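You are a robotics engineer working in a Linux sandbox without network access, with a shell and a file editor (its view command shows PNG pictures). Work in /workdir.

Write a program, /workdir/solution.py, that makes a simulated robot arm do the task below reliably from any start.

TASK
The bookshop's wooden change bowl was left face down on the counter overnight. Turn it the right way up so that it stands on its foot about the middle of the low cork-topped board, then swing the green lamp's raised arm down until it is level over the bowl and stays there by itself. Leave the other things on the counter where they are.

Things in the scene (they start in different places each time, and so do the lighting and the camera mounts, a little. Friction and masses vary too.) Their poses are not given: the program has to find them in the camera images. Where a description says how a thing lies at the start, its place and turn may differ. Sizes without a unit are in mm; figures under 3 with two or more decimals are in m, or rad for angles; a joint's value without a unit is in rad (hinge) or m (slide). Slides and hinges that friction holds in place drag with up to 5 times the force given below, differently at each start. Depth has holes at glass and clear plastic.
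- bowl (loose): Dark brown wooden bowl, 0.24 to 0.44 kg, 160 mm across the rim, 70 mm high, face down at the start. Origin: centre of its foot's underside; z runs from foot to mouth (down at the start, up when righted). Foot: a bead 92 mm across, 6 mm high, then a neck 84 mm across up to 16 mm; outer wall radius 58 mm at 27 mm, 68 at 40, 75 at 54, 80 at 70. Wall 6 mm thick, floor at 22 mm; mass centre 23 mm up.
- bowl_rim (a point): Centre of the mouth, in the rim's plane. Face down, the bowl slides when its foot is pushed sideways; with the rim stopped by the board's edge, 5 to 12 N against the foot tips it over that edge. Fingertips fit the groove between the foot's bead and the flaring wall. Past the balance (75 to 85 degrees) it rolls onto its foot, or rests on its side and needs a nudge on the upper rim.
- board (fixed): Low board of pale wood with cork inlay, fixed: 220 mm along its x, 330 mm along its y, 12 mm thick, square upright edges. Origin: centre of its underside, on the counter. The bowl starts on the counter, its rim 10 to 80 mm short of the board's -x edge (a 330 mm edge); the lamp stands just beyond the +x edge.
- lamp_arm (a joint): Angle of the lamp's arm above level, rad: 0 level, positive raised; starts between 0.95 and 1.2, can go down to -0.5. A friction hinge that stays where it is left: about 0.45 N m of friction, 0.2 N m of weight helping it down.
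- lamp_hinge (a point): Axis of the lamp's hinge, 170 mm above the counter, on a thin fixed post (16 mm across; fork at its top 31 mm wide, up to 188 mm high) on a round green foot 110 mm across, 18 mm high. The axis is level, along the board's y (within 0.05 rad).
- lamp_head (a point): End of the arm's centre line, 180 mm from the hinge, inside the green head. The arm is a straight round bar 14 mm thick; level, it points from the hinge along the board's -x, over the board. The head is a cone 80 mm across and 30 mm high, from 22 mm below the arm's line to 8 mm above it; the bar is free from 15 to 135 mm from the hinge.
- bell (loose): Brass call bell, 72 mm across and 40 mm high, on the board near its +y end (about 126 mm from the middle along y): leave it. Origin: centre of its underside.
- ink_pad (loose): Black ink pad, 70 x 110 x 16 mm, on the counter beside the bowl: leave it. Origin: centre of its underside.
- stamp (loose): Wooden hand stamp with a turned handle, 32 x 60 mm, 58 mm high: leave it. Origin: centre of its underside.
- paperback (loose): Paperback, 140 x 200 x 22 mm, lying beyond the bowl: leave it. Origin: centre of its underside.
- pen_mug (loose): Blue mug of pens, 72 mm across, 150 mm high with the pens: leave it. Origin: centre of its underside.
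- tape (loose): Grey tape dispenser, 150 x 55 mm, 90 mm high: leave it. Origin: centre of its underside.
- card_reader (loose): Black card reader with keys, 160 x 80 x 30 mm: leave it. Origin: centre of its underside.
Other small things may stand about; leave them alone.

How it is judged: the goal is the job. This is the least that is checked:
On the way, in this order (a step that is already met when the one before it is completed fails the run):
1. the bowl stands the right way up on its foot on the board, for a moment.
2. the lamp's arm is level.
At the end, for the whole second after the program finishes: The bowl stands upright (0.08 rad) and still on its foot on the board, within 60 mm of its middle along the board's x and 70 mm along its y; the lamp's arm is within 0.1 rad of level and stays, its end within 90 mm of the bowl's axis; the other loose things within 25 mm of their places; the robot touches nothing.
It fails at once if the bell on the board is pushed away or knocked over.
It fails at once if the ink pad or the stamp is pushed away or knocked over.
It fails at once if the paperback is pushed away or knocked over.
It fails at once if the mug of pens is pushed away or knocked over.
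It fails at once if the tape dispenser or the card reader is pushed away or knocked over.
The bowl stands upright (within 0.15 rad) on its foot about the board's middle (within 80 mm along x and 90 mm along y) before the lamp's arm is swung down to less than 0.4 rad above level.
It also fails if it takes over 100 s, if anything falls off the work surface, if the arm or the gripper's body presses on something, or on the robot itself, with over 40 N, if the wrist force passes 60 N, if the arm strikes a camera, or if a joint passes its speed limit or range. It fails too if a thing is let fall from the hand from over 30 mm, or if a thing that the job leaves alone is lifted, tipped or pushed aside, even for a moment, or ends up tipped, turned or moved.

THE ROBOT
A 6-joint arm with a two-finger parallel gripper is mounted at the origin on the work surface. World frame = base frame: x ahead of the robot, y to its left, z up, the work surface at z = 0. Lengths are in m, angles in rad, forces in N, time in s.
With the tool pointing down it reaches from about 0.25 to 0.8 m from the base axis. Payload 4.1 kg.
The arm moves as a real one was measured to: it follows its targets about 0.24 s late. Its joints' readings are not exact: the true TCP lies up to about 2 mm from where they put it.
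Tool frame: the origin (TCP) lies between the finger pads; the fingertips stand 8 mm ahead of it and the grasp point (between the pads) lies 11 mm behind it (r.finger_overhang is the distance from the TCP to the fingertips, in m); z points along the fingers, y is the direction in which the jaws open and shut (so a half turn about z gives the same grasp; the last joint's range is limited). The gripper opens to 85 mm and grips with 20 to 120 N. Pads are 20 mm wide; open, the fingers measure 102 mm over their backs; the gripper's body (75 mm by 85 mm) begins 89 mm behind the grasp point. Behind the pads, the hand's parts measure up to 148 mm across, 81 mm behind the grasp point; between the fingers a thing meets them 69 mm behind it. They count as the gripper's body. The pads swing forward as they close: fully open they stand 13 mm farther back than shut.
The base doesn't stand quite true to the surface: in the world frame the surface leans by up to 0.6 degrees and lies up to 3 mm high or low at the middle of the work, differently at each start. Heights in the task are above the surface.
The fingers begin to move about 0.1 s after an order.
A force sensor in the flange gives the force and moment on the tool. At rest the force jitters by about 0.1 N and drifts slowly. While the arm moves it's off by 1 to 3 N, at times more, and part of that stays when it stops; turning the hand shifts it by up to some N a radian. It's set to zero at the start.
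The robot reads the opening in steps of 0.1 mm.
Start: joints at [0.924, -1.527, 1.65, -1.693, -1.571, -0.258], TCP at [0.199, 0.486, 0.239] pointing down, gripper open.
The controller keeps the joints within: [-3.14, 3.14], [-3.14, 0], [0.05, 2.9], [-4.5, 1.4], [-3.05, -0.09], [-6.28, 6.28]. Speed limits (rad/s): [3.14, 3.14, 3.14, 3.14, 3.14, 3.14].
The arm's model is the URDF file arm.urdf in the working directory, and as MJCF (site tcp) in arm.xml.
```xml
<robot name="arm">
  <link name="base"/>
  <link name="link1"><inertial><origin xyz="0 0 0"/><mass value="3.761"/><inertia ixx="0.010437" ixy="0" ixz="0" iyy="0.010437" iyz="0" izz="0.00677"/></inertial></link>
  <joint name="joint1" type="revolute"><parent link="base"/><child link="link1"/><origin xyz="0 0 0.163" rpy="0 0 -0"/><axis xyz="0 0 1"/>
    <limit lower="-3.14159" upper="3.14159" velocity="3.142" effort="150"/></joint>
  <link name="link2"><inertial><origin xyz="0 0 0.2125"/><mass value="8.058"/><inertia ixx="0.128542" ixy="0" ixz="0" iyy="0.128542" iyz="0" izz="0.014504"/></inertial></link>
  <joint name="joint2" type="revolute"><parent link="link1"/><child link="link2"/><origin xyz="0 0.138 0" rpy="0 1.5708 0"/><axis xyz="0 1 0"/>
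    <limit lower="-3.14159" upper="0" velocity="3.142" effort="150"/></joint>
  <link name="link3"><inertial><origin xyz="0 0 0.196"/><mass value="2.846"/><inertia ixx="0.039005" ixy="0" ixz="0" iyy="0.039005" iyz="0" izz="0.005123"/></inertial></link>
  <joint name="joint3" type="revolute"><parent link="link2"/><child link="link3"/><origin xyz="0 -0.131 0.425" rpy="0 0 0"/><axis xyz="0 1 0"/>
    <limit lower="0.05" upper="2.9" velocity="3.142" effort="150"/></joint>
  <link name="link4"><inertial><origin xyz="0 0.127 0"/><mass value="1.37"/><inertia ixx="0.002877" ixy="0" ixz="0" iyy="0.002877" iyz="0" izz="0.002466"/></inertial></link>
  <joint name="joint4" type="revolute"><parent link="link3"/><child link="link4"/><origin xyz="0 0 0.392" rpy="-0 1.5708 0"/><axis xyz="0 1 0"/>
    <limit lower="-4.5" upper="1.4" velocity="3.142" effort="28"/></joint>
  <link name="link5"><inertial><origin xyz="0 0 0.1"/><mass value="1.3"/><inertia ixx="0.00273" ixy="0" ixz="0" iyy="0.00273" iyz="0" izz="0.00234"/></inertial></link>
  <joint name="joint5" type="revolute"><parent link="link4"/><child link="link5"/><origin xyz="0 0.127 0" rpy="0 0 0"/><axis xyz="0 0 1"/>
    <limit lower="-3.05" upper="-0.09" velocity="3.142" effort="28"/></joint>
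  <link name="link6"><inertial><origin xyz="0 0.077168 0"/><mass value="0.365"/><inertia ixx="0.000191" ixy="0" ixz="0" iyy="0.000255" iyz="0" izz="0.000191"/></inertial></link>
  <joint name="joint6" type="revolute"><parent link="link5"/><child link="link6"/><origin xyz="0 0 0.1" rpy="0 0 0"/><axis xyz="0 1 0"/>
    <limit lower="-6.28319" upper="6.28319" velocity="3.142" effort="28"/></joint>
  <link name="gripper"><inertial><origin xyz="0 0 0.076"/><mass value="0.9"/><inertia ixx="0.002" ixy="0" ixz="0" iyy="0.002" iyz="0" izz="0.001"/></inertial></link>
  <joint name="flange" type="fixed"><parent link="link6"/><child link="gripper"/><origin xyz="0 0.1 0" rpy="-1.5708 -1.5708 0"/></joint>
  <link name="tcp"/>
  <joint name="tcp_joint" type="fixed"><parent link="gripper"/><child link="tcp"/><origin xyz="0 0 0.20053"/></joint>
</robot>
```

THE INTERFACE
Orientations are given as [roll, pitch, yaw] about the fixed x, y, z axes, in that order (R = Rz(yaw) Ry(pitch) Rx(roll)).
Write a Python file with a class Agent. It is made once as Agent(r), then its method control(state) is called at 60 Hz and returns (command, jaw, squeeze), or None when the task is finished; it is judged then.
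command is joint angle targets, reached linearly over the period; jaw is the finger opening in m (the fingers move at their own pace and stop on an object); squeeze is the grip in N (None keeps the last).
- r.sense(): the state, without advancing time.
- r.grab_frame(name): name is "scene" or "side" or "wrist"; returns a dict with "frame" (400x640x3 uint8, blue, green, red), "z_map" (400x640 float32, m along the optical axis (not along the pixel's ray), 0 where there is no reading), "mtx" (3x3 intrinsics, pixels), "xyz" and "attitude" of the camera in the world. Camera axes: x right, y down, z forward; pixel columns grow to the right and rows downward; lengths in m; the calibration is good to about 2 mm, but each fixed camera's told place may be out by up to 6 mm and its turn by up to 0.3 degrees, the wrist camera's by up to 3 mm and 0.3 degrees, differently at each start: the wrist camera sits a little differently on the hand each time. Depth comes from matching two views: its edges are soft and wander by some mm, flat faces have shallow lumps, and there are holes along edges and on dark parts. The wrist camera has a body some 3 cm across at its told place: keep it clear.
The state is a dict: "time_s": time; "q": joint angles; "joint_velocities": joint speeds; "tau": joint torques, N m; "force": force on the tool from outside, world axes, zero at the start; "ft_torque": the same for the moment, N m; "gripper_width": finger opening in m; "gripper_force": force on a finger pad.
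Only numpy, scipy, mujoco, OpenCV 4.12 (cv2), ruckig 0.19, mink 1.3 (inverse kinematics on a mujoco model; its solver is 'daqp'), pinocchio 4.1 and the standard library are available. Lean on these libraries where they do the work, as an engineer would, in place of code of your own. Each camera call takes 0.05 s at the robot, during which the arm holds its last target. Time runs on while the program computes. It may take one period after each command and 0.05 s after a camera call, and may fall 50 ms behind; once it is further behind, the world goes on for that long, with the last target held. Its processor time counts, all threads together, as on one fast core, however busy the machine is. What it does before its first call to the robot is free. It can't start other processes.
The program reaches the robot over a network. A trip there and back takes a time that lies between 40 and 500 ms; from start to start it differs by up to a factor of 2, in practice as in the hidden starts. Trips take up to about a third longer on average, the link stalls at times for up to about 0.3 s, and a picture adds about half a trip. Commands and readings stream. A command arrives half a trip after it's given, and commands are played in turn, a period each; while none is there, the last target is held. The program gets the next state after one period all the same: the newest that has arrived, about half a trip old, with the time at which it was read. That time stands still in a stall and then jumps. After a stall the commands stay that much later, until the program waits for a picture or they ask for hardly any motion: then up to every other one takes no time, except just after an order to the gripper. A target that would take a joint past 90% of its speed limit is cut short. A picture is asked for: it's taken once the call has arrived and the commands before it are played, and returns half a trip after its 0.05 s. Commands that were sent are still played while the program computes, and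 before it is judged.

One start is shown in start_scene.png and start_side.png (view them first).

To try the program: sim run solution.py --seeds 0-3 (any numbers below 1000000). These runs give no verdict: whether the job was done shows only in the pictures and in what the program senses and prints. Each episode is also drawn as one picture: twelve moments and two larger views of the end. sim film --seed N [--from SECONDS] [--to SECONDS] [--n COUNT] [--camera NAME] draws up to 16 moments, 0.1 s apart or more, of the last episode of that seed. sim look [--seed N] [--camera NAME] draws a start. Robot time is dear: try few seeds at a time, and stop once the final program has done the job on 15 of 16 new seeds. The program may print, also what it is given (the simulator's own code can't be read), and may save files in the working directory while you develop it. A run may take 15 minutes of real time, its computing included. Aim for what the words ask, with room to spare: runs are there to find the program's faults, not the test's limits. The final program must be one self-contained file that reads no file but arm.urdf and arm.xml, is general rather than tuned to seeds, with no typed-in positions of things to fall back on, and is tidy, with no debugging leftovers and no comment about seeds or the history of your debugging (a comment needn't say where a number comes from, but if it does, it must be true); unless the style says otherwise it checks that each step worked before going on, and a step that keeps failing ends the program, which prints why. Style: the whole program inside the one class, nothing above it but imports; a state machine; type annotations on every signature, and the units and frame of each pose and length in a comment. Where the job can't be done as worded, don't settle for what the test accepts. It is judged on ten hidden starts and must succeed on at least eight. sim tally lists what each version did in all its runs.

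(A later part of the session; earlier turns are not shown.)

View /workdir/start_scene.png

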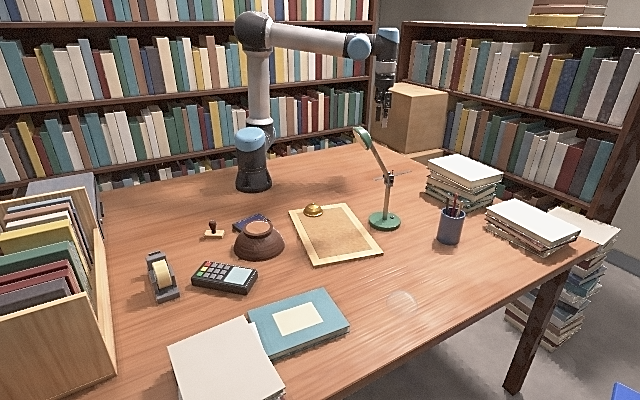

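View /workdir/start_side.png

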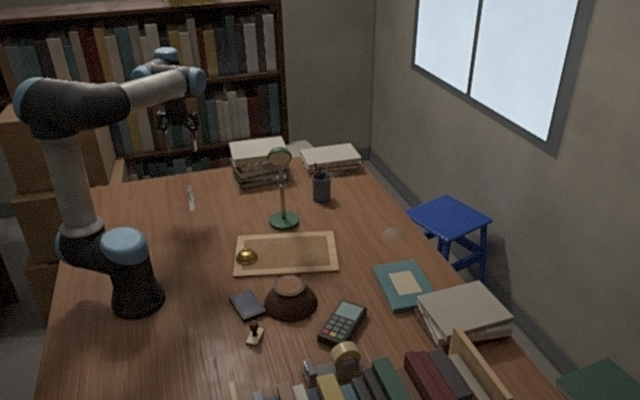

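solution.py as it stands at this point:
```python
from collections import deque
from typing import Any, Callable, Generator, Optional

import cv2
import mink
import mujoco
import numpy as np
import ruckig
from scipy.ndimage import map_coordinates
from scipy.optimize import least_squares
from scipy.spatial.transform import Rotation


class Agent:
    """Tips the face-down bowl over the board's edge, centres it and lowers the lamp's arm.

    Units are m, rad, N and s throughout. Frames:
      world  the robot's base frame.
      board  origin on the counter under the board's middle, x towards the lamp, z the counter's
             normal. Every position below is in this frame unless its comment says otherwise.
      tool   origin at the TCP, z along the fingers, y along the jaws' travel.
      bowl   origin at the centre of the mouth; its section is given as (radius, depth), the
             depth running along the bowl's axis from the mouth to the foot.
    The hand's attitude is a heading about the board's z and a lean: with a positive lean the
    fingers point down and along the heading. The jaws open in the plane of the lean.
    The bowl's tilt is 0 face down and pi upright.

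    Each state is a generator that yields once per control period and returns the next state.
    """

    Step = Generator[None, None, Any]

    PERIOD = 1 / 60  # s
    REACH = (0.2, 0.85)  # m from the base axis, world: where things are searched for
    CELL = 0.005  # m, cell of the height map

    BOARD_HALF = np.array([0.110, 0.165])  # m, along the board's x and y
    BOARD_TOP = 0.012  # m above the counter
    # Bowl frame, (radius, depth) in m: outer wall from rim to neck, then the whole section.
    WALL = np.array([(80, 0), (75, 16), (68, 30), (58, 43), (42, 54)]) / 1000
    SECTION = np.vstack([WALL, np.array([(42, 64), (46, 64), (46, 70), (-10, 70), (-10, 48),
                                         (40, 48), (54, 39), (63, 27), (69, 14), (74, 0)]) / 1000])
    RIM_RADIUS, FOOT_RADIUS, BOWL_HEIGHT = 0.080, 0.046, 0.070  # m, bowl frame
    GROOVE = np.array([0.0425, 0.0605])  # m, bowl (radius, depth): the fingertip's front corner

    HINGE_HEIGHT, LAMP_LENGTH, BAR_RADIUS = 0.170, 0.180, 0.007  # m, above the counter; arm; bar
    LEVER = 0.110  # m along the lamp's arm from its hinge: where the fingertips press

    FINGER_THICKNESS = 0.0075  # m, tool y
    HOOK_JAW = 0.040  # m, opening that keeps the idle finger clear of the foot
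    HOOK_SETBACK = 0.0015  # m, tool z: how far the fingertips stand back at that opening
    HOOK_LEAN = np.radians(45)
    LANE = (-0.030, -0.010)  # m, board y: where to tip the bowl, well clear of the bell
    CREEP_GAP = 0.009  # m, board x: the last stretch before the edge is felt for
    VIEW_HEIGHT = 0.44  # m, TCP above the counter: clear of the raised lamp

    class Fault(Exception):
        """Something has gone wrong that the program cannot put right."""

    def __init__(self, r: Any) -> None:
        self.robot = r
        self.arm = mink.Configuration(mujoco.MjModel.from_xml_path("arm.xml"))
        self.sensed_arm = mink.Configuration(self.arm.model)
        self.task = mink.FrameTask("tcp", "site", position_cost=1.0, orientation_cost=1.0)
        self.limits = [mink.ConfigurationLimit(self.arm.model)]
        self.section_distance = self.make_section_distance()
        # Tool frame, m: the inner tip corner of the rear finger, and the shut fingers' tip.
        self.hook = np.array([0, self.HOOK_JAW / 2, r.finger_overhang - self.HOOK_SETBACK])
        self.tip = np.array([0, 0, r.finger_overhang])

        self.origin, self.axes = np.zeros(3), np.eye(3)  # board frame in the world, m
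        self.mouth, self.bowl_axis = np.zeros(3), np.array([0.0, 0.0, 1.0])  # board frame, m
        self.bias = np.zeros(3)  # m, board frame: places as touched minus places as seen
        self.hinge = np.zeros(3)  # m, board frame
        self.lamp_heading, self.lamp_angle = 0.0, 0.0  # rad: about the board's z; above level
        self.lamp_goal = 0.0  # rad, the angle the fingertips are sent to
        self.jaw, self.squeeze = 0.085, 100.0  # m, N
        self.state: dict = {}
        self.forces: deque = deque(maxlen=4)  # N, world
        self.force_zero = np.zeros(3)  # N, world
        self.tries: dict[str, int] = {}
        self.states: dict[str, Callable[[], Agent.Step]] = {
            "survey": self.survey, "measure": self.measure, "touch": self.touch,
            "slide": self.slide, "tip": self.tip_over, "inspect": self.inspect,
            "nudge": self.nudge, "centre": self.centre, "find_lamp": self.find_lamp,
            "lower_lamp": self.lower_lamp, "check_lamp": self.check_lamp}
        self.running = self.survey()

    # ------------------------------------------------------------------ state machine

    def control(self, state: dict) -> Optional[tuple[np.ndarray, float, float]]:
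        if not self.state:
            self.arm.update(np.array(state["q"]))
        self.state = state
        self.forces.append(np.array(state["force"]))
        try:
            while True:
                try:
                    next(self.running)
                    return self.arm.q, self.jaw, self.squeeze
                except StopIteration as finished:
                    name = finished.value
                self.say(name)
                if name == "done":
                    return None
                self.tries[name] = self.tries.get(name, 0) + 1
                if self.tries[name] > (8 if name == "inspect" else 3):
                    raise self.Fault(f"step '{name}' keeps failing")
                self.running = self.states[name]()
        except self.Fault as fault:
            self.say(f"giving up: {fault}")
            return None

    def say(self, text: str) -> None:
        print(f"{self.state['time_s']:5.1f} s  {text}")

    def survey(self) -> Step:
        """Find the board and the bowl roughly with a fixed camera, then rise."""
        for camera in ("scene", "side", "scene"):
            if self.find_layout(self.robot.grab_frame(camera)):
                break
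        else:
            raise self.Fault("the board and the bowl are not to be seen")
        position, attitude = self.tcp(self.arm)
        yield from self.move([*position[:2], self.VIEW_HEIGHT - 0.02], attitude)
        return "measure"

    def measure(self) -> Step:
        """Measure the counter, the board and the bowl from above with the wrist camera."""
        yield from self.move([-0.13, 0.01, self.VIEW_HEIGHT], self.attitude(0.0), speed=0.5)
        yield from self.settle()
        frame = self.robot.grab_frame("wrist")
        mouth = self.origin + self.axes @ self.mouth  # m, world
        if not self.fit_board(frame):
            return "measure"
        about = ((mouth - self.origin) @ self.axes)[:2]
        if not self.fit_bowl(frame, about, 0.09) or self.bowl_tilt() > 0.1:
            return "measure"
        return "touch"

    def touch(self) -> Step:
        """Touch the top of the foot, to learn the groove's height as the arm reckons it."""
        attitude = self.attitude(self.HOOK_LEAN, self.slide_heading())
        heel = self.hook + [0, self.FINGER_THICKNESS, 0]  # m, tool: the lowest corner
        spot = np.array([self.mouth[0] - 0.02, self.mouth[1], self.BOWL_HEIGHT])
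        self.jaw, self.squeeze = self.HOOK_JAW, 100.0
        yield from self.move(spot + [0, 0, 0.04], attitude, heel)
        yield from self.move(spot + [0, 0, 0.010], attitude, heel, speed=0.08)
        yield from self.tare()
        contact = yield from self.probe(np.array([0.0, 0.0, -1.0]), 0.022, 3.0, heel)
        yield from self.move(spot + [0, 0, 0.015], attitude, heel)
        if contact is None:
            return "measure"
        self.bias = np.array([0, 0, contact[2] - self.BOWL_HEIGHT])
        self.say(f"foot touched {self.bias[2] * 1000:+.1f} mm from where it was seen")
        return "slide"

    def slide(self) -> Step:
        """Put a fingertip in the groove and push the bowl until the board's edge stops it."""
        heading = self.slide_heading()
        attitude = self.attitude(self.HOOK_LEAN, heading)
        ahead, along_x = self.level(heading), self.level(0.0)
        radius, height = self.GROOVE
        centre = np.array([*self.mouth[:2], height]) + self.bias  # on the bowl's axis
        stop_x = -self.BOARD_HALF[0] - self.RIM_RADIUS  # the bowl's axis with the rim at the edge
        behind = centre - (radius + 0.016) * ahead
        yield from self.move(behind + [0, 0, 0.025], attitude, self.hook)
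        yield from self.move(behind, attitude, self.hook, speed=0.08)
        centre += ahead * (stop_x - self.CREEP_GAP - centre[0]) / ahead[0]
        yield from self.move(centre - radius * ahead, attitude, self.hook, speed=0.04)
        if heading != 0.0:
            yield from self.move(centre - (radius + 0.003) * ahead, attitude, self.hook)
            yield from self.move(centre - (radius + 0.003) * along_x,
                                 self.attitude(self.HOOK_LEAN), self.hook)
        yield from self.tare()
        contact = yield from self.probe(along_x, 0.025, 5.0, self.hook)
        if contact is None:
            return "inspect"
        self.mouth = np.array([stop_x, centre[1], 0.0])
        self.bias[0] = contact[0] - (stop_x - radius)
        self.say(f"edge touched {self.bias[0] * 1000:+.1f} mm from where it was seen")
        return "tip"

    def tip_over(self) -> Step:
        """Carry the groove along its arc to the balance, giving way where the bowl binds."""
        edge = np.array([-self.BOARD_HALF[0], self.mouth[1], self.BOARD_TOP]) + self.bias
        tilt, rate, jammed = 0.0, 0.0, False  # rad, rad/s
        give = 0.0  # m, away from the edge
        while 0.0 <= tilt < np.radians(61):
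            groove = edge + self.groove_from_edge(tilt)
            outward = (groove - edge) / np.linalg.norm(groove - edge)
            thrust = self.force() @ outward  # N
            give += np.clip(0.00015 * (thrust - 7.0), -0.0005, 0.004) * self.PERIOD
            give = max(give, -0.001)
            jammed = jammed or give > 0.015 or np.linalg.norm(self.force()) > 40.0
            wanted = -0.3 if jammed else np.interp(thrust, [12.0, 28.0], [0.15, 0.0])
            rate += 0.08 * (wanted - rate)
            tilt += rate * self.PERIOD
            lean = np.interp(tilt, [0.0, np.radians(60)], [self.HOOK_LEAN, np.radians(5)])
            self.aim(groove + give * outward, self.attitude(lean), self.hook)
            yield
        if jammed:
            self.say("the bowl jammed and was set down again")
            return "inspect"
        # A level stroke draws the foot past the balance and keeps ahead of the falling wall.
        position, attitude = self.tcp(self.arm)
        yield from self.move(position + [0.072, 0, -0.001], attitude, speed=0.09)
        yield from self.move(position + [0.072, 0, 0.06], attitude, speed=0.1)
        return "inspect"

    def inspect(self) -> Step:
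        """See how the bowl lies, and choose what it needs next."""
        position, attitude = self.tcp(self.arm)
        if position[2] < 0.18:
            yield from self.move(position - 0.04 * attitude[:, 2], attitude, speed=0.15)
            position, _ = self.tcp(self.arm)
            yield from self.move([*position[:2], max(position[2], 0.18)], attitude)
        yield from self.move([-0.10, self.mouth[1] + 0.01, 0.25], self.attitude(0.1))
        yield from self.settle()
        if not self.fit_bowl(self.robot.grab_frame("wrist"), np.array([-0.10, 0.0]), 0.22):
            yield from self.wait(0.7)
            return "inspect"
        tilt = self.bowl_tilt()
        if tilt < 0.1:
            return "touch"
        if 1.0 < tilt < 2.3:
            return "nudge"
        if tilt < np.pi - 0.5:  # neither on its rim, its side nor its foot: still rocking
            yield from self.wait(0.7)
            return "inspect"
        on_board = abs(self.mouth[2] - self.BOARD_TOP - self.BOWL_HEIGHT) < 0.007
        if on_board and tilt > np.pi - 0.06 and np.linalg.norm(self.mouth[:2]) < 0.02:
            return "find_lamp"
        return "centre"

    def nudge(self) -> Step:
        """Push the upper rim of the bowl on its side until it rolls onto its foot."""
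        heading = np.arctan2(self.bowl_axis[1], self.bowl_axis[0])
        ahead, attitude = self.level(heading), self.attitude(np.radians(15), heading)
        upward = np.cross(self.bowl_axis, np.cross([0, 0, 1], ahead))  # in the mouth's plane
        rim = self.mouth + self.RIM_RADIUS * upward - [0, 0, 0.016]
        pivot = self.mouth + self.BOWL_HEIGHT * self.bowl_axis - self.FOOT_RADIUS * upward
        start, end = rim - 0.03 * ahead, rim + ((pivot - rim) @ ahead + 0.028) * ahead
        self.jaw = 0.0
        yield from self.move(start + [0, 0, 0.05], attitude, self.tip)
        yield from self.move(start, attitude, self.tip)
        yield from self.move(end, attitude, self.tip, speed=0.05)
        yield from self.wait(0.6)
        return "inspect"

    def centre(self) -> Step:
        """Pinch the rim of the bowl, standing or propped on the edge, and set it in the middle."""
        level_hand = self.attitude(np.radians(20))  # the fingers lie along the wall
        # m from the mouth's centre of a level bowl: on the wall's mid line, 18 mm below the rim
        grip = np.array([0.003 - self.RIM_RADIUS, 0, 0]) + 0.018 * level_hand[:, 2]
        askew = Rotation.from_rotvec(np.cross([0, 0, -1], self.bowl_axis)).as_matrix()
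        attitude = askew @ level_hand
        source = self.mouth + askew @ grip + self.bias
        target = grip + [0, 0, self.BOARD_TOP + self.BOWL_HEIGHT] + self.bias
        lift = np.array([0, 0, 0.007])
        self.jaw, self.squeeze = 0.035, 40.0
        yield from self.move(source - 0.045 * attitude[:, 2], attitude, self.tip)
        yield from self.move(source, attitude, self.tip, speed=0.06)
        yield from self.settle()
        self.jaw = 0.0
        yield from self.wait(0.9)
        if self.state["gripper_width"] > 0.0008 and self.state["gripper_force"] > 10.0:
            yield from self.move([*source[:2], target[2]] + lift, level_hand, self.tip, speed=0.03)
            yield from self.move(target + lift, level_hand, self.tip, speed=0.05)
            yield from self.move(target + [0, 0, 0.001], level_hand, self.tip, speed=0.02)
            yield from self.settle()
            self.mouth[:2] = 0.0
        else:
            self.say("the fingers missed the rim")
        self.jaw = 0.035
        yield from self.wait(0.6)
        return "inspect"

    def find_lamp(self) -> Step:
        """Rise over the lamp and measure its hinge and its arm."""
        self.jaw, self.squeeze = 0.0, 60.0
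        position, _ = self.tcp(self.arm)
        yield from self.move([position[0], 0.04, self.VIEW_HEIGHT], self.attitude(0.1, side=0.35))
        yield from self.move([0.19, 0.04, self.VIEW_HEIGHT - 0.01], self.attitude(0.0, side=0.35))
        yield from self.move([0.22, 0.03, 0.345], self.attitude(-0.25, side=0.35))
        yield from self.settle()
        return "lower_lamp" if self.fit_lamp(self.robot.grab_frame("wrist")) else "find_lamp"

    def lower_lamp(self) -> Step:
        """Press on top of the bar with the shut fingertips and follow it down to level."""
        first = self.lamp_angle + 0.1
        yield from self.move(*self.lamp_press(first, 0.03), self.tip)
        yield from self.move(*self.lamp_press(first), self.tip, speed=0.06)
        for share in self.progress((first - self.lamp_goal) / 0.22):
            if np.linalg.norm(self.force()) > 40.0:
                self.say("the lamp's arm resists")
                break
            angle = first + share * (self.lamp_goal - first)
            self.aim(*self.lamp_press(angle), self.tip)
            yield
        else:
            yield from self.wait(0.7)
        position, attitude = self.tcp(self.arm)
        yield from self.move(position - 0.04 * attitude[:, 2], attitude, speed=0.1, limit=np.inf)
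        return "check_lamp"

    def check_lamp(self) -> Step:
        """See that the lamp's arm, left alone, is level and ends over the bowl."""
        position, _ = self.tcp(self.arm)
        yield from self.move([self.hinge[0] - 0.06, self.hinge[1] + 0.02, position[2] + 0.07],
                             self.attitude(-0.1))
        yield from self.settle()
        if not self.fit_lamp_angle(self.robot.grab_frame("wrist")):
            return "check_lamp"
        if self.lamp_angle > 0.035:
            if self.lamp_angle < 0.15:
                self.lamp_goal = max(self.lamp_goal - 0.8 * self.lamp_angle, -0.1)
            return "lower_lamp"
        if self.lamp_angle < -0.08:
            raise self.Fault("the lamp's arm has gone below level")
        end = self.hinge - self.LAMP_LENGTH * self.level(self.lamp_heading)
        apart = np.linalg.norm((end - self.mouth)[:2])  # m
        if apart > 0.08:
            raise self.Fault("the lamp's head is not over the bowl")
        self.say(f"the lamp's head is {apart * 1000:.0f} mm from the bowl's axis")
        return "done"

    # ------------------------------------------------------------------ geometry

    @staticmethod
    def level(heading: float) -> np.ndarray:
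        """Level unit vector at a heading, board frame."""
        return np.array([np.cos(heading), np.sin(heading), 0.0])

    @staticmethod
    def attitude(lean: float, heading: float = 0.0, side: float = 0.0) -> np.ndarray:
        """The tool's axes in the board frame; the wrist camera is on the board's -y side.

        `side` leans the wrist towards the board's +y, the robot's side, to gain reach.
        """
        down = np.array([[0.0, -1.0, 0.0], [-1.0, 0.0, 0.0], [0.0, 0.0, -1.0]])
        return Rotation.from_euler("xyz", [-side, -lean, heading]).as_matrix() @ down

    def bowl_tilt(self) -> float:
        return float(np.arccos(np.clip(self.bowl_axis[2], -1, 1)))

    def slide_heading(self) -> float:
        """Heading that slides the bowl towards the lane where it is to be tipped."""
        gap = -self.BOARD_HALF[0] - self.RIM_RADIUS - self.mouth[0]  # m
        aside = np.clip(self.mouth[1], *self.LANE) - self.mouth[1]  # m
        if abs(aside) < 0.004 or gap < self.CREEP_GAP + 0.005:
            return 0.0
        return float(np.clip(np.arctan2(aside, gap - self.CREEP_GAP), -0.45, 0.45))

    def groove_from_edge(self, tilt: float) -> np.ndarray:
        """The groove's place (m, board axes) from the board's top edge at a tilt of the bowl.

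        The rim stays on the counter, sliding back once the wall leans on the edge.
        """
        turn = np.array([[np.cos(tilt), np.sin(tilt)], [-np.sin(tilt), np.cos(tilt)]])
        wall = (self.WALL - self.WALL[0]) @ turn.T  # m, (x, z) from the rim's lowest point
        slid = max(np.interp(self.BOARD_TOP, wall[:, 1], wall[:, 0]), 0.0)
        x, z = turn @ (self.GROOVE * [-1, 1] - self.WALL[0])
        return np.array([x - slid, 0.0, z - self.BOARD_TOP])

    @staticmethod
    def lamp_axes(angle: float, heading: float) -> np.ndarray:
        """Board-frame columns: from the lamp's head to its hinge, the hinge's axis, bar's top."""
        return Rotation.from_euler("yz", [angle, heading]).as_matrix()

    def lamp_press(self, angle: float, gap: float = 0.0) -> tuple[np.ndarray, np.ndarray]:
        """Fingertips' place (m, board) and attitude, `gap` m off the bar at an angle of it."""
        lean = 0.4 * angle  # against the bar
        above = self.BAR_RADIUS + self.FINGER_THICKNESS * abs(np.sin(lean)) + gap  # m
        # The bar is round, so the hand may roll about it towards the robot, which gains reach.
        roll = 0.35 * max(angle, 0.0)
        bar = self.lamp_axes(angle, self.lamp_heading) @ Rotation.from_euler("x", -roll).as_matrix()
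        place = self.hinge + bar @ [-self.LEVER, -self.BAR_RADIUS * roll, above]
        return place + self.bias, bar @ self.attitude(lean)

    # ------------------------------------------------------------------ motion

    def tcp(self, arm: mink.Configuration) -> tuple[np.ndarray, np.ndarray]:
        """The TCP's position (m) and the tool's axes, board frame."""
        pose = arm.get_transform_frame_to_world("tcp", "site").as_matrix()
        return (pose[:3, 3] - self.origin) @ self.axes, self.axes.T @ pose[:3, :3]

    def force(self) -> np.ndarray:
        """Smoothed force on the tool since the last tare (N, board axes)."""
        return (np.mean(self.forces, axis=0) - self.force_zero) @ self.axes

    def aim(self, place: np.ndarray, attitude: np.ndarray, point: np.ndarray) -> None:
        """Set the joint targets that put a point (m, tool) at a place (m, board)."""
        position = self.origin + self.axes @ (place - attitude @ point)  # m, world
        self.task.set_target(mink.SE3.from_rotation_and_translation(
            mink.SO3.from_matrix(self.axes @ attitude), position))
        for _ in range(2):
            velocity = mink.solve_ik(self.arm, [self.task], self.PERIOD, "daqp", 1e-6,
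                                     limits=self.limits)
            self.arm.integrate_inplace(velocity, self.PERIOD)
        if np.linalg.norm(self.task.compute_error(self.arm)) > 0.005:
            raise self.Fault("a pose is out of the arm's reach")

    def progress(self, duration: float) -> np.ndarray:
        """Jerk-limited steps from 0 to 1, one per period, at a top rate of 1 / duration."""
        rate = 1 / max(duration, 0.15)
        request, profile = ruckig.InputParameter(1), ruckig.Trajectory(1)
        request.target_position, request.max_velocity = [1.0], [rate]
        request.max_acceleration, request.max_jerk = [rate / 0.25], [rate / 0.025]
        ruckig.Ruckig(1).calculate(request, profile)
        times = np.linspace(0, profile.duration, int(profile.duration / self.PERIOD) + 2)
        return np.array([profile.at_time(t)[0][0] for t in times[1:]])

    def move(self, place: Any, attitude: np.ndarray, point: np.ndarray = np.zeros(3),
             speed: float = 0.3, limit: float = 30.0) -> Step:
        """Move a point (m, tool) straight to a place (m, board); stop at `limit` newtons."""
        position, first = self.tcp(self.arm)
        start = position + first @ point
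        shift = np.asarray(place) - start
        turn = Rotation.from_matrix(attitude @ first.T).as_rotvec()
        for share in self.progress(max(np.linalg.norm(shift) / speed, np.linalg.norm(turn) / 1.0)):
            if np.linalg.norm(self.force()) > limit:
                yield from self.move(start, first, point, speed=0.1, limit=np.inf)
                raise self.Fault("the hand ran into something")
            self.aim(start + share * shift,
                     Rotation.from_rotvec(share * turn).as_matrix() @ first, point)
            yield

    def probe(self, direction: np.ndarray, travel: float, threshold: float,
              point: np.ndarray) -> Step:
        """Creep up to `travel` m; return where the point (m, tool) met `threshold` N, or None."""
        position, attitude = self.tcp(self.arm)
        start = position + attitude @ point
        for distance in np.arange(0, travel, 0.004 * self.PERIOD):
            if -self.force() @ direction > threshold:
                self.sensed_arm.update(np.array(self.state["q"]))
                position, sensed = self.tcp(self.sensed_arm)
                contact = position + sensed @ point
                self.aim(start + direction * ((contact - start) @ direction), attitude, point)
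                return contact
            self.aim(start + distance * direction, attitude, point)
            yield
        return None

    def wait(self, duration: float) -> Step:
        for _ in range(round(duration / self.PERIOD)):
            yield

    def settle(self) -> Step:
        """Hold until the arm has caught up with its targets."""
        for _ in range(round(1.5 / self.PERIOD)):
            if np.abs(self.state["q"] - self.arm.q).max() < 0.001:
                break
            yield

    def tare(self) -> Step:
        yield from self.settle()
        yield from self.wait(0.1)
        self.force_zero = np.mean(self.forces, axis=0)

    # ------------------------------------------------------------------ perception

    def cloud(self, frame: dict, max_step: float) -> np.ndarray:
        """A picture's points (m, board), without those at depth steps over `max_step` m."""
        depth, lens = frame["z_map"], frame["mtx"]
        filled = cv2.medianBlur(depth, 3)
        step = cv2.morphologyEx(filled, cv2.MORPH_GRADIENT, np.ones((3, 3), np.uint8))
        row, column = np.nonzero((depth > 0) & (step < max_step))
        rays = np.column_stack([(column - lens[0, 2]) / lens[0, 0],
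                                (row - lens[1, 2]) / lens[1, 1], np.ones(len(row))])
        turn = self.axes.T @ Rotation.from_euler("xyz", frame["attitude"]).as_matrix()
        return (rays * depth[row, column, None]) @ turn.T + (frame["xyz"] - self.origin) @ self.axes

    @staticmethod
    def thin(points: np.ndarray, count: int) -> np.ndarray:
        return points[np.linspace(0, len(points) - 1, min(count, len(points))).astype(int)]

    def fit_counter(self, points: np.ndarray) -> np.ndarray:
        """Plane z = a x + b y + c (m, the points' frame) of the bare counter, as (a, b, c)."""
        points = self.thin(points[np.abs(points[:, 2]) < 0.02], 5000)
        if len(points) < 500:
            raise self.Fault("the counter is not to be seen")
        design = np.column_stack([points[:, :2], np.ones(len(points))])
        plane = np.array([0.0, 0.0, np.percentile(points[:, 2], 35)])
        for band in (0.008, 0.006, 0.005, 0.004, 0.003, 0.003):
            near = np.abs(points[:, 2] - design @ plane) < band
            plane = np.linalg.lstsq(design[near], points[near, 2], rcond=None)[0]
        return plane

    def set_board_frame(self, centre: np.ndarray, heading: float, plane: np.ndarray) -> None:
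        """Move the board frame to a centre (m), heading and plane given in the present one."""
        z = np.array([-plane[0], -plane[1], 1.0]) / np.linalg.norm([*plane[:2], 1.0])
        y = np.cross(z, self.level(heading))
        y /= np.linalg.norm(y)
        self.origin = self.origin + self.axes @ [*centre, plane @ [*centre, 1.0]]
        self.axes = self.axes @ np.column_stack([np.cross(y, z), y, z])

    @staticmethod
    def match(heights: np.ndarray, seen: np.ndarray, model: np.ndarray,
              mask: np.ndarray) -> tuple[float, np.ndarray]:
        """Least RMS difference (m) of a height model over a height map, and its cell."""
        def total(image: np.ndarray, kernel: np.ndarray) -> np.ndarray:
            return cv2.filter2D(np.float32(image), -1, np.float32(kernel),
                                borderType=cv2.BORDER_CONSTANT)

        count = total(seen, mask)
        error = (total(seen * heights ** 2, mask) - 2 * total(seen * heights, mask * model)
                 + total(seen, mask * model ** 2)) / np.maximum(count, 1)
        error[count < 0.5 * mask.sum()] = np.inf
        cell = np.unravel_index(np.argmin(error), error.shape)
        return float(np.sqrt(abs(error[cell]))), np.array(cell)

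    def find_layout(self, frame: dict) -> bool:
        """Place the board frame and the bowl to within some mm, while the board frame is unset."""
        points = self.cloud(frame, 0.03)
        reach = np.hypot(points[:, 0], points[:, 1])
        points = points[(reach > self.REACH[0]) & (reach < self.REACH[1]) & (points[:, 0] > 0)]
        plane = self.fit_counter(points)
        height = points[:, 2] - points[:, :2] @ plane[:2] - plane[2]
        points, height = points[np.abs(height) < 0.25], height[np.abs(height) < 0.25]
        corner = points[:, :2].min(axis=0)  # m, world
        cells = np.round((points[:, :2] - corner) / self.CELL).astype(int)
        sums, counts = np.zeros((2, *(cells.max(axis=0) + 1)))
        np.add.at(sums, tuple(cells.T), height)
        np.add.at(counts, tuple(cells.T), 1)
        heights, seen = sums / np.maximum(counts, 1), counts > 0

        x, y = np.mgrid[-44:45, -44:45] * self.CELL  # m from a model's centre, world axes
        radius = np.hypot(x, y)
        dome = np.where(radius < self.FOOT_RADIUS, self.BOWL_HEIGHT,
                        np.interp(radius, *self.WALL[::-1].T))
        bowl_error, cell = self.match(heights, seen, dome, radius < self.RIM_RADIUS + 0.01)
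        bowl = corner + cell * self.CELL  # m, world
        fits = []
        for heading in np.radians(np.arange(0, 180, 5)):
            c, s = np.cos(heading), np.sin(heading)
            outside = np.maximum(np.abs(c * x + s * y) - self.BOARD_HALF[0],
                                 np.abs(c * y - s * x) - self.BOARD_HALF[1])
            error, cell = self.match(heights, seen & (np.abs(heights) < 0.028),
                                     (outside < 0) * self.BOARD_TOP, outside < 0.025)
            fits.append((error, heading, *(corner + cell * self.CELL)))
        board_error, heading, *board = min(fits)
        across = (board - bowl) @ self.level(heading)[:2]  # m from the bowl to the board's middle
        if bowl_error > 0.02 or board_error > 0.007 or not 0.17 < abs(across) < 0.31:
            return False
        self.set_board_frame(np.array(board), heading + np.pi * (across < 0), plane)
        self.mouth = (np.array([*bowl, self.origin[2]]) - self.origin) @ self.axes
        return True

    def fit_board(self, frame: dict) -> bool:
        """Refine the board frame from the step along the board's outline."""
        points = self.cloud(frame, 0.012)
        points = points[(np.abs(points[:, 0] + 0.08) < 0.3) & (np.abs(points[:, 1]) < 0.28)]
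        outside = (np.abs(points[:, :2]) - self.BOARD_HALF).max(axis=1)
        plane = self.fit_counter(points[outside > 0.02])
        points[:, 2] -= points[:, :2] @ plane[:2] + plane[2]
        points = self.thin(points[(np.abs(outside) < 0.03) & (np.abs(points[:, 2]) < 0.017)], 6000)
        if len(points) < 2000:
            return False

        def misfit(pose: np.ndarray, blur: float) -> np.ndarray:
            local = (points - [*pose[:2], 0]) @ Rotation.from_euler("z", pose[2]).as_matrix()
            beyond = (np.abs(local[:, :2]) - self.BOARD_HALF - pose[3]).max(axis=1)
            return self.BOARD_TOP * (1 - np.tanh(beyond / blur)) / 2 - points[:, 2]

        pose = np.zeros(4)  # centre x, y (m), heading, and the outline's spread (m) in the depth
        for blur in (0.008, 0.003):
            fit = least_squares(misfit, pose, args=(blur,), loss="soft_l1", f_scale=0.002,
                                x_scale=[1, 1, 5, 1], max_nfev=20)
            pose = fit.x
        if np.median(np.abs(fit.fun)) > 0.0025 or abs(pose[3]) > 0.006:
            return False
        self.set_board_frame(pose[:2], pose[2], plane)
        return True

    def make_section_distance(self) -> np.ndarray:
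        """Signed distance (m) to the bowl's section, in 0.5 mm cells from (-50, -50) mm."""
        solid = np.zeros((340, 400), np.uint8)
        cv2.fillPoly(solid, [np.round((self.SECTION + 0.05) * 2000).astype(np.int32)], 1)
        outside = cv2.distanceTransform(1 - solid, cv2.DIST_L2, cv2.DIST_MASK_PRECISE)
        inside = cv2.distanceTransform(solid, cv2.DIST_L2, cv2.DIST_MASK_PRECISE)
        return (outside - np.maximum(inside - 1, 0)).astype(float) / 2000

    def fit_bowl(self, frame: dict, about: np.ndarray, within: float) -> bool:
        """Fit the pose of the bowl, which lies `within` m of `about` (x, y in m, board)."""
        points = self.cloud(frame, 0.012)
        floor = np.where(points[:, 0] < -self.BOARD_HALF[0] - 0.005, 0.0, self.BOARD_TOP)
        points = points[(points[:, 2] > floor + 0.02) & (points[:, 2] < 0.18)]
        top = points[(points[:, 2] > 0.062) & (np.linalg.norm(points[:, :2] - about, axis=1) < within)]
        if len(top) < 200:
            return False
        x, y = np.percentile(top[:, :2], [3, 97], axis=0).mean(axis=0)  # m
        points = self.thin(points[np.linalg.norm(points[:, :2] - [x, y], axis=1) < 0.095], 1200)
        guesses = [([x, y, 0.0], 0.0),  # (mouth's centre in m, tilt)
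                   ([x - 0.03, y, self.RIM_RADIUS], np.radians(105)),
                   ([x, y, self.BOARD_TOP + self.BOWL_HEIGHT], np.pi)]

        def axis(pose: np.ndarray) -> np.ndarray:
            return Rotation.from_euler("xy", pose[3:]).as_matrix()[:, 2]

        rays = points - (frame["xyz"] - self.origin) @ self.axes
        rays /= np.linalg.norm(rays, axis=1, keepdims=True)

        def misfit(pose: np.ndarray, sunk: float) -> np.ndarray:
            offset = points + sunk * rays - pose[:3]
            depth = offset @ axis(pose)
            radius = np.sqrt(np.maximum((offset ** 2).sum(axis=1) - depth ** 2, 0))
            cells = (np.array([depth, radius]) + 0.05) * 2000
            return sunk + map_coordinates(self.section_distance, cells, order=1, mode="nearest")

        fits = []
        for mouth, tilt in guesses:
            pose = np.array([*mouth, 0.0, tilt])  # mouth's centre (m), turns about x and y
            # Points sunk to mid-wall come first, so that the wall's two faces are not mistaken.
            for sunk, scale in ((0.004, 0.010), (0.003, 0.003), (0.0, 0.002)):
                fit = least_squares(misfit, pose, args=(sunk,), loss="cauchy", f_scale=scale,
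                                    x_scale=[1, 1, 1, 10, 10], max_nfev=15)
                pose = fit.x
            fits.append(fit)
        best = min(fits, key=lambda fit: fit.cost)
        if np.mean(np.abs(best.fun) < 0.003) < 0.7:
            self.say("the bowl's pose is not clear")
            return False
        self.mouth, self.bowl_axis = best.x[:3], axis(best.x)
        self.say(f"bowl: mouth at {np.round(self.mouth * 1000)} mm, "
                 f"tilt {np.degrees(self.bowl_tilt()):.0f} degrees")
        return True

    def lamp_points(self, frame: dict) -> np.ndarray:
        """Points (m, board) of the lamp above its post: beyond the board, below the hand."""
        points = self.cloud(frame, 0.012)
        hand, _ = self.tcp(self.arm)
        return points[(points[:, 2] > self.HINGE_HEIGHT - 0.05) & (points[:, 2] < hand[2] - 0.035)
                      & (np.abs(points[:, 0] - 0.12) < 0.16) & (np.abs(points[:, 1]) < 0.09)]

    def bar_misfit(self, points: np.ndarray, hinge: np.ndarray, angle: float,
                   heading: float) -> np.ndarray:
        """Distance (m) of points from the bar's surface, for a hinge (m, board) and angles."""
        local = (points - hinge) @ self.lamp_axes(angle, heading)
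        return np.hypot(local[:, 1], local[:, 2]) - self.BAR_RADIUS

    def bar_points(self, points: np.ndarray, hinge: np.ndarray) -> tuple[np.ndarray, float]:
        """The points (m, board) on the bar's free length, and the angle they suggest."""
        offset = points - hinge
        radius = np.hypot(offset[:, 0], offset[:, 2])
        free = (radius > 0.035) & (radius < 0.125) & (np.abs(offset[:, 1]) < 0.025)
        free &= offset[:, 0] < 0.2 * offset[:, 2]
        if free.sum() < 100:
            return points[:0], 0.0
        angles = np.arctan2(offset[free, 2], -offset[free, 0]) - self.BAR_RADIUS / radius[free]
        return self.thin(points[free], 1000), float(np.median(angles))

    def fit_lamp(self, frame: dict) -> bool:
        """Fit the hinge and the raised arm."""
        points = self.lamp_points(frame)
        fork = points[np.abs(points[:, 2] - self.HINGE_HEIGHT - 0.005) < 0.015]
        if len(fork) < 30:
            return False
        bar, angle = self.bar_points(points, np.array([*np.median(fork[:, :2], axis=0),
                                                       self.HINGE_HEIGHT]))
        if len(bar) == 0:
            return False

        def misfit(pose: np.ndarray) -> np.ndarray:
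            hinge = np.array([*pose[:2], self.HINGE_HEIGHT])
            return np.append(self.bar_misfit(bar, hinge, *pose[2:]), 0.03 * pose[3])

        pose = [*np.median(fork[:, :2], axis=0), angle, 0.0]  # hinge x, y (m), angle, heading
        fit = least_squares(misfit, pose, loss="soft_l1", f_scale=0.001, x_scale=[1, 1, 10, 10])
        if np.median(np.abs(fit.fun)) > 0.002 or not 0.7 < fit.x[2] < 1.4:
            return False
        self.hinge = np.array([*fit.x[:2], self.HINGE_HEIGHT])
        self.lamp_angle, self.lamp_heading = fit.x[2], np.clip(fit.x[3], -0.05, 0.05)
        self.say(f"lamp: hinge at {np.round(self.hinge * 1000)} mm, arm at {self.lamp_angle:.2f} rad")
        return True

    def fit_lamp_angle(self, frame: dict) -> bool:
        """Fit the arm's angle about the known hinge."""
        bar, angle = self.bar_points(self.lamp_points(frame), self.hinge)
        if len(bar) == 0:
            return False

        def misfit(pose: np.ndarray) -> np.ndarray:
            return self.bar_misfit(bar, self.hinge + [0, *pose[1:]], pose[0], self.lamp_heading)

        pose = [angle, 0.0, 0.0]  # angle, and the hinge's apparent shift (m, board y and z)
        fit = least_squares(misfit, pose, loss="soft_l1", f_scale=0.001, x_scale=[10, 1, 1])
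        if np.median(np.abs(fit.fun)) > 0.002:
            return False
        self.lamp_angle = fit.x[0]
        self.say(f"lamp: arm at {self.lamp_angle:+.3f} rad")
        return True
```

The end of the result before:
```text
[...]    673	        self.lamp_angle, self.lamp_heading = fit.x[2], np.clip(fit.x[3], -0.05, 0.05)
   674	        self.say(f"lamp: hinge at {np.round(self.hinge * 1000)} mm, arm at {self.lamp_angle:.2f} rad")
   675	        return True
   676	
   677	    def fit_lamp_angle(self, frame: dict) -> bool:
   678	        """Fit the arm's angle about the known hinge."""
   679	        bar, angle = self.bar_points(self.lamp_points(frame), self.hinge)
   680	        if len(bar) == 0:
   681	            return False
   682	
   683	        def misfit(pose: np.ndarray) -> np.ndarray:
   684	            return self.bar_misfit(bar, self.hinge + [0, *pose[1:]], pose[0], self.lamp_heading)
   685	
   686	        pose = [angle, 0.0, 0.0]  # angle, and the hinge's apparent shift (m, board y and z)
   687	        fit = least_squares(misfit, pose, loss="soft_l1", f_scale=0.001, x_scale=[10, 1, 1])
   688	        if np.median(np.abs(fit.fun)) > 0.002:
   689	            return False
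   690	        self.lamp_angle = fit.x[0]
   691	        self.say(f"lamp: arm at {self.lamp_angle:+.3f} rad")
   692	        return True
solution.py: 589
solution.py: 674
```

```bash
cd /workdir; python3 - <<'E'
s=open('solution.py').read()
def rep(a,b):
    global s
    assert s.count(a)==1,a
    s=s.replace(a,b)
rep("""        top = points[(points[:, 2] > 0.062) & (np.linalg.norm(points[:, :2] - about, axis=1) < within)]
""","""        top = points[points[:, 2] > 0.062]  # higher than the bell and the stamp
        top = top[np.linalg.norm(top[:, :2] - about, axis=1) < within]
""")
rep('''        self.say(f"lamp: hinge at {np.round(self.hinge * 1000)} mm, arm at {self.lamp_angle:.2f} rad")''','''        self.say(f"lamp: hinge at {np.round(self.hinge * 1000)} mm, "
                 f"arm at {self.lamp_angle:.2f} rad")''')
rep("""        def axis(pose: np.ndarray) -> np.ndarray:
            return Rotation.from_euler("xy", pose[3:]).as_matrix()[:, 2]

        rays = points - (frame["xyz"] - self.origin) @ self.axes
        rays /= np.linalg.norm(rays, axis=1, keepdims=True)

""","""        def axis(pose: np.ndarray) -> np.ndarray:
            return Rotation.from_euler("xy", pose[3:]).as_matrix()[:, 2]

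""")
rep("""self.BOWL_HEIGHT], np.pi)]

""","""self.BOWL_HEIGHT], np.pi)]
        rays = points - (frame["xyz"] - self.origin) @ self.axes
        rays /= np.linalg.norm(rays, axis=1, keepdims=True)

""")
rep("Every position below is in this frame unless its comment says otherwise.","Every position and offset below, literal waypoints included, is in m in this\n             frame unless its comment says otherwise.")
rep("""        self.mouth, self.bowl_axis = np.zeros(3), np.array([0.0, 0.0, 1.0])  # board frame, m
""","""        self.mouth = np.zeros(3)  # m, board frame: centre of the bowl's mouth
        self.bowl_axis = np.array([0.0, 0.0, 1.0])  # board frame: from the mouth to the foot
""")
rep("self.BOWL_HEIGHT])\n        self.jaw, self.squeeze = self.HOOK_JAW","self.BOWL_HEIGHT])  # m, board\n        self.jaw, self.squeeze = self.HOOK_JAW")
rep("+ self.bias  # on the bowl's axis","+ self.bias  # m, board: on the bowl's axis")
rep("# the bowl's axis with the rim at the edge","# m, board: that axis, rim at the edge")
rep("behind = centre - (radius + 0.016) * ahead","behind = centre - (radius + 0.016) * ahead  # m, board: the fingertip just clear of the bead")
rep("        edge = np.array([-self.BOARD_HALF[0], self.mouth[1]","        # m, board: where the bowl leans on the board's top edge\n        edge = np.array([-self.BOARD_HALF[0], self.mouth[1]")
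rep("groove = edge + self.groove_from_edge(tilt)","groove = edge + self.groove_from_edge(tilt)  # m, board")
rep("        rim = self.mouth + self.RIM_RADIUS * upward","        # m, board: just inside the top of the rim; the foot's lowest point; the stroke's ends\n        rim = self.mouth + self.RIM_RADIUS * upward")
rep("source = self.mouth + askew @ grip + self.bias","source = self.mouth + askew @ grip + self.bias  # m, board")
rep("self.BOWL_HEIGHT] + self.bias\n        lift = np.array([0, 0, 0.007])","self.BOWL_HEIGHT] + self.bias  # m, board\n        lift = np.array([0, 0, 0.007])  # m, board")
rep("self.level(self.lamp_heading)\n        apart","self.level(self.lamp_heading)  # m, board\n        apart")
rep("-self.BAR_RADIUS * roll, above]","-self.BAR_RADIUS * roll, above]  # m, board")
rep("about = ((mouth - self.origin) @ self.axes)[:2]","about = ((mouth - self.origin) @ self.axes)[:2]  # m, refined board frame")
open('solution.py','w').write(s)
E
awk 'length>100{print FILENAME": "FNR}' solution.py; sed -n 236,345p solution.py; sim run solution.py --seeds 100-103 | grep -Ev ' s  [a-z_]+$'
```

```text
            return "find_lamp"
        return "centre"

    def nudge(self) -> Step:
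        """Push the upper rim of the bowl on its side until it rolls onto its foot."""
        heading = np.arctan2(self.bowl_axis[1], self.bowl_axis[0])
        ahead, attitude = self.level(heading), self.attitude(np.radians(15), heading)
        upward = np.cross(self.bowl_axis, np.cross([0, 0, 1], ahead))  # in the mouth's plane
        # m, board: just inside the top of the rim; the foot's lowest point; the stroke's ends
        rim = self.mouth + self.RIM_RADIUS * upward - [0, 0, 0.016]
        pivot = self.mouth + self.BOWL_HEIGHT * self.bowl_axis - self.FOOT_RADIUS * upward
        start, end = rim - 0.03 * ahead, rim + ((pivot - rim) @ ahead + 0.028) * ahead
        self.jaw = 0.0
        yield from self.move(start + [0, 0, 0.05], attitude, self.tip)
        yield from self.move(start, attitude, self.tip)
        yield from self.move(end, attitude, self.tip, speed=0.05)
        yield from self.wait(0.6)
        return "inspect"

    def centre(self) -> Step:
        """Pinch the rim of the bowl, standing or propped on the edge, and set it in the middle."""
        level_hand = self.attitude(np.radians(20))  # the fingers lie along the wall
        # m from the mouth's centre of a level bowl: on the wall's mid line, 18 mm below the rim
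        grip = np.array([0.003 - self.RIM_RADIUS, 0, 0]) + 0.018 * level_hand[:, 2]
        askew = Rotation.from_rotvec(np.cross([0, 0, -1], self.bowl_axis)).as_matrix()
        attitude = askew @ level_hand
        source = self.mouth + askew @ grip + self.bias  # m, board
        target = grip + [0, 0, self.BOARD_TOP + self.BOWL_HEIGHT] + self.bias  # m, board
        lift = np.array([0, 0, 0.007])  # m, board
        self.jaw, self.squeeze = 0.035, 40.0
        yield from self.move(source - 0.045 * attitude[:, 2], attitude, self.tip)
        yield from self.move(source, attitude, self.tip, speed=0.06)
        yield from self.settle()
        self.jaw = 0.0
        yield from self.wait(0.9)
        if self.state["gripper_width"] > 0.0008 and self.state["gripper_force"] > 10.0:
            yield from self.move([*source[:2], target[2]] + lift, level_hand, self.tip, speed=0.03)
            yield from self.move(target + lift, level_hand, self.tip, speed=0.05)
            yield from self.move(target + [0, 0, 0.001], level_hand, self.tip, speed=0.02)
            yield from self.settle()
            self.mouth[:2] = 0.0
        else:
            self.say("the fingers missed the rim")
        self.jaw = 0.035
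        yield from self.wait(0.6)
        return "inspect"

    def find_lamp(self) -> Step:
        """Rise over the lamp and measure its hinge and its arm."""
        self.jaw, self.squeeze = 0.0, 60.0
        position, _ = self.tcp(self.arm)
        yield from self.move([position[0], 0.04, self.VIEW_HEIGHT], self.attitude(0.1, side=0.35))
        yield from self.move([0.19, 0.04, self.VIEW_HEIGHT - 0.01], self.attitude(0.0, side=0.35))
        yield from self.move([0.22, 0.03, 0.345], self.attitude(-0.25, side=0.35))
        yield from self.settle()
        return "lower_lamp" if self.fit_lamp(self.robot.grab_frame("wrist")) else "find_lamp"

    def lower_lamp(self) -> Step:
        """Press on top of the bar with the shut fingertips and follow it down to level."""
        first = self.lamp_angle + 0.1
        yield from self.move(*self.lamp_press(first, 0.03), self.tip)
        yield from self.move(*self.lamp_press(first), self.tip, speed=0.06)
        for share in self.progress((first - self.lamp_goal) / 0.22):
            if np.linalg.norm(self.force()) > 40.0:
                self.say("the lamp's arm resists")
                break
            angle = first + share * (self.lamp_goal - first)
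            self.aim(*self.lamp_press(angle), self.tip)
            yield
        else:
            yield from self.wait(0.7)
        position, attitude = self.tcp(self.arm)
        yield from self.move(position - 0.04 * attitude[:, 2], attitude, speed=0.1, limit=np.inf)
        return "check_lamp"

    def check_lamp(self) -> Step:
        """See that the lamp's arm, left alone, is level and ends over the bowl."""
        position, _ = self.tcp(self.arm)
        yield from self.move([self.hinge[0] - 0.06, self.hinge[1] + 0.02, position[2] + 0.07],
                             self.attitude(-0.1))
        yield from self.settle()
        if not self.fit_lamp_angle(self.robot.grab_frame("wrist")):
            return "check_lamp"
        if self.lamp_angle > 0.035:
            if self.lamp_angle < 0.15:
                self.lamp_goal = max(self.lamp_goal - 0.8 * self.lamp_angle, -0.1)
            return "lower_lamp"
        if self.lamp_angle < -0.08:
            raise self.Fault("the lamp's arm has gone below level")
        end = self.hinge - self.LAMP_LENGTH * self.level(self.lamp_heading)  # m, board
        apart = np.linalg.norm((end - self.mouth)[:2])  # m
        if apart > 0.08:
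            raise self.Fault("the lamp's head is not over the bowl")
        self.say(f"the lamp's head is {apart * 1000:.0f} mm from the bowl's axis")
        return "done"

    # ------------------------------------------------------------------ geometry

    @staticmethod
    def level(heading: float) -> np.ndarray:
        """Level unit vector at a heading, board frame."""
        return np.array([np.cos(heading), np.sin(heading), 0.0])

    @staticmethod
    def attitude(lean: float, heading: float = 0.0, side: float = 0.0) -> np.ndarray:
        """The tool's axes in the board frame; the wrist camera is on the board's -y side.

        `side` leans the wrist towards the board's +y, the robot's side, to gain reach.
        """
        down = np.array([[0.0, -1.0, 0.0], [-1.0, 0.0, 0.0], [0.0, 0.0, -1.0]])
seed 100: ran (60.62 s, 0.62 s of it while the program computed)
  peaks (forces smoothed over 0.04 s; joint_speed as a share of its limit): {'wrist_N': 11.98, 'joint_speed': 0.3}
  printed:
      3.9 s  bowl: mouth at [-223.  -15.    0.] mm, tilt 0 degrees
     10.7 s  foot touched -1.1 mm from where it was seen
     17.4 s  edge touched +3.3 mm from where it was seen
     28.1 s  bowl: mouth at [-147.   -4.   75.] mm, tilt 106 degrees
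     34.7 s  bowl: mouth at [-37. -13.  82.] mm, tilt 180 degrees
     44.2 s  bowl: mouth at [-1.  2. 82.] mm, tilt 180 degrees
     48.1 s  lamp: hinge at [199.   2. 170.] mm, arm at 1.19 rad
     59.1 s  lamp: arm at -0.009 rad
     59.1 s  the lamp's head is 22 mm from the bowl's axis
seed 101: ran (58.94 s, 0.57 s of it while the program computed)
  peaks (forces smoothed over 0.04 s; joint_speed as a share of its limit): {'wrist_N': 20.26, 'joint_speed': 0.36}
  printed:
      3.5 s  bowl: mouth at [-203.  -14.    0.] mm, tilt 0 degrees
     10.7 s  foot touched -2.0 mm from where it was seen
     17.0 s  edge touched +3.9 mm from where it was seen
     27.7 s  bowl: mouth at [-143.  -12.   75.] mm, tilt 106 degrees
     34.2 s  bowl: mouth at [-14. -24.  82.] mm, tilt 180 degrees
     43.2 s  bowl: mouth at [-0.  6. 82.] mm, tilt 179 degrees
     47.1 s  lamp: hinge at [191.  11. 170.] mm, arm at 1.07 rad
     57.5 s  lamp: arm at +0.000 rad
     57.5 s  the lamp's head is 12 mm from the bowl's axis
seed 102: ran (48.55 s, 0.57 s of it while the program computed)
  peaks (forces smoothed over 0.04 s; joint_speed as a share of its limit): {'wrist_N': 9.64, 'joint_speed': 0.27}
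  printed:
      3.6 s  bowl: mouth at [-201.  -14.    0.] mm, tilt 1 degrees
      9.4 s  foot touched +3.2 mm from where it was seen
     15.4 s  edge touched +3.4 mm from where it was seen
     26.1 s  bowl: mouth at [-147.  -13.   76.] mm, tilt 106 degrees
     32.6 s  bowl: mouth at [-15.   3.  83.] mm, tilt 180 degrees
     36.4 s  lamp: hinge at [195.  -5. 170.] mm, arm at 1.12 rad
     47.1 s  lamp: arm at -0.001 rad
     47.1 s  the lamp's head is 31 mm from the bowl's axis
seed 103: ran (63.31 s, 0.59 s of it while the program computed)
  peaks (forces smoothed over 0.04 s; joint_speed as a share of its limit): {'wrist_N': 11.88, 'joint_speed': 0.33}
  printed:
      3.7 s  bowl: mouth at [-222.   -2.    0.] mm, tilt 0 degrees
     10.4 s  foot touched +0.4 mm from where it was seen
     19.9 s  edge touched +4.6 mm from where it was seen
     30.7 s  bowl: mouth at [-144.  -14.   76.] mm, tilt 106 degrees
     37.3 s  bowl: mouth at [-32. -15.  82.] mm, tilt 180 degrees
     46.8 s  bowl: mouth at [-1. -2. 82.] mm, tilt 180 degrees
     51.2 s  lamp: hinge at [196. -14. 170.] mm, arm at 1.08 rad
     61.7 s  lamp: arm at -0.002 rad
     61.7 s  the lamp's head is 22 mm from the bowl's axis
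seed 100 drawn, picture: /workdir/pics/film_16_100.png
seed 101 drawn, picture: /workdir/pics/film_16_101.png
seed 102 drawn, picture: /workdir/pics/film_16_102.png
seed 103 drawn, picture: /workdir/pics/film_16_103.png
4 run
```

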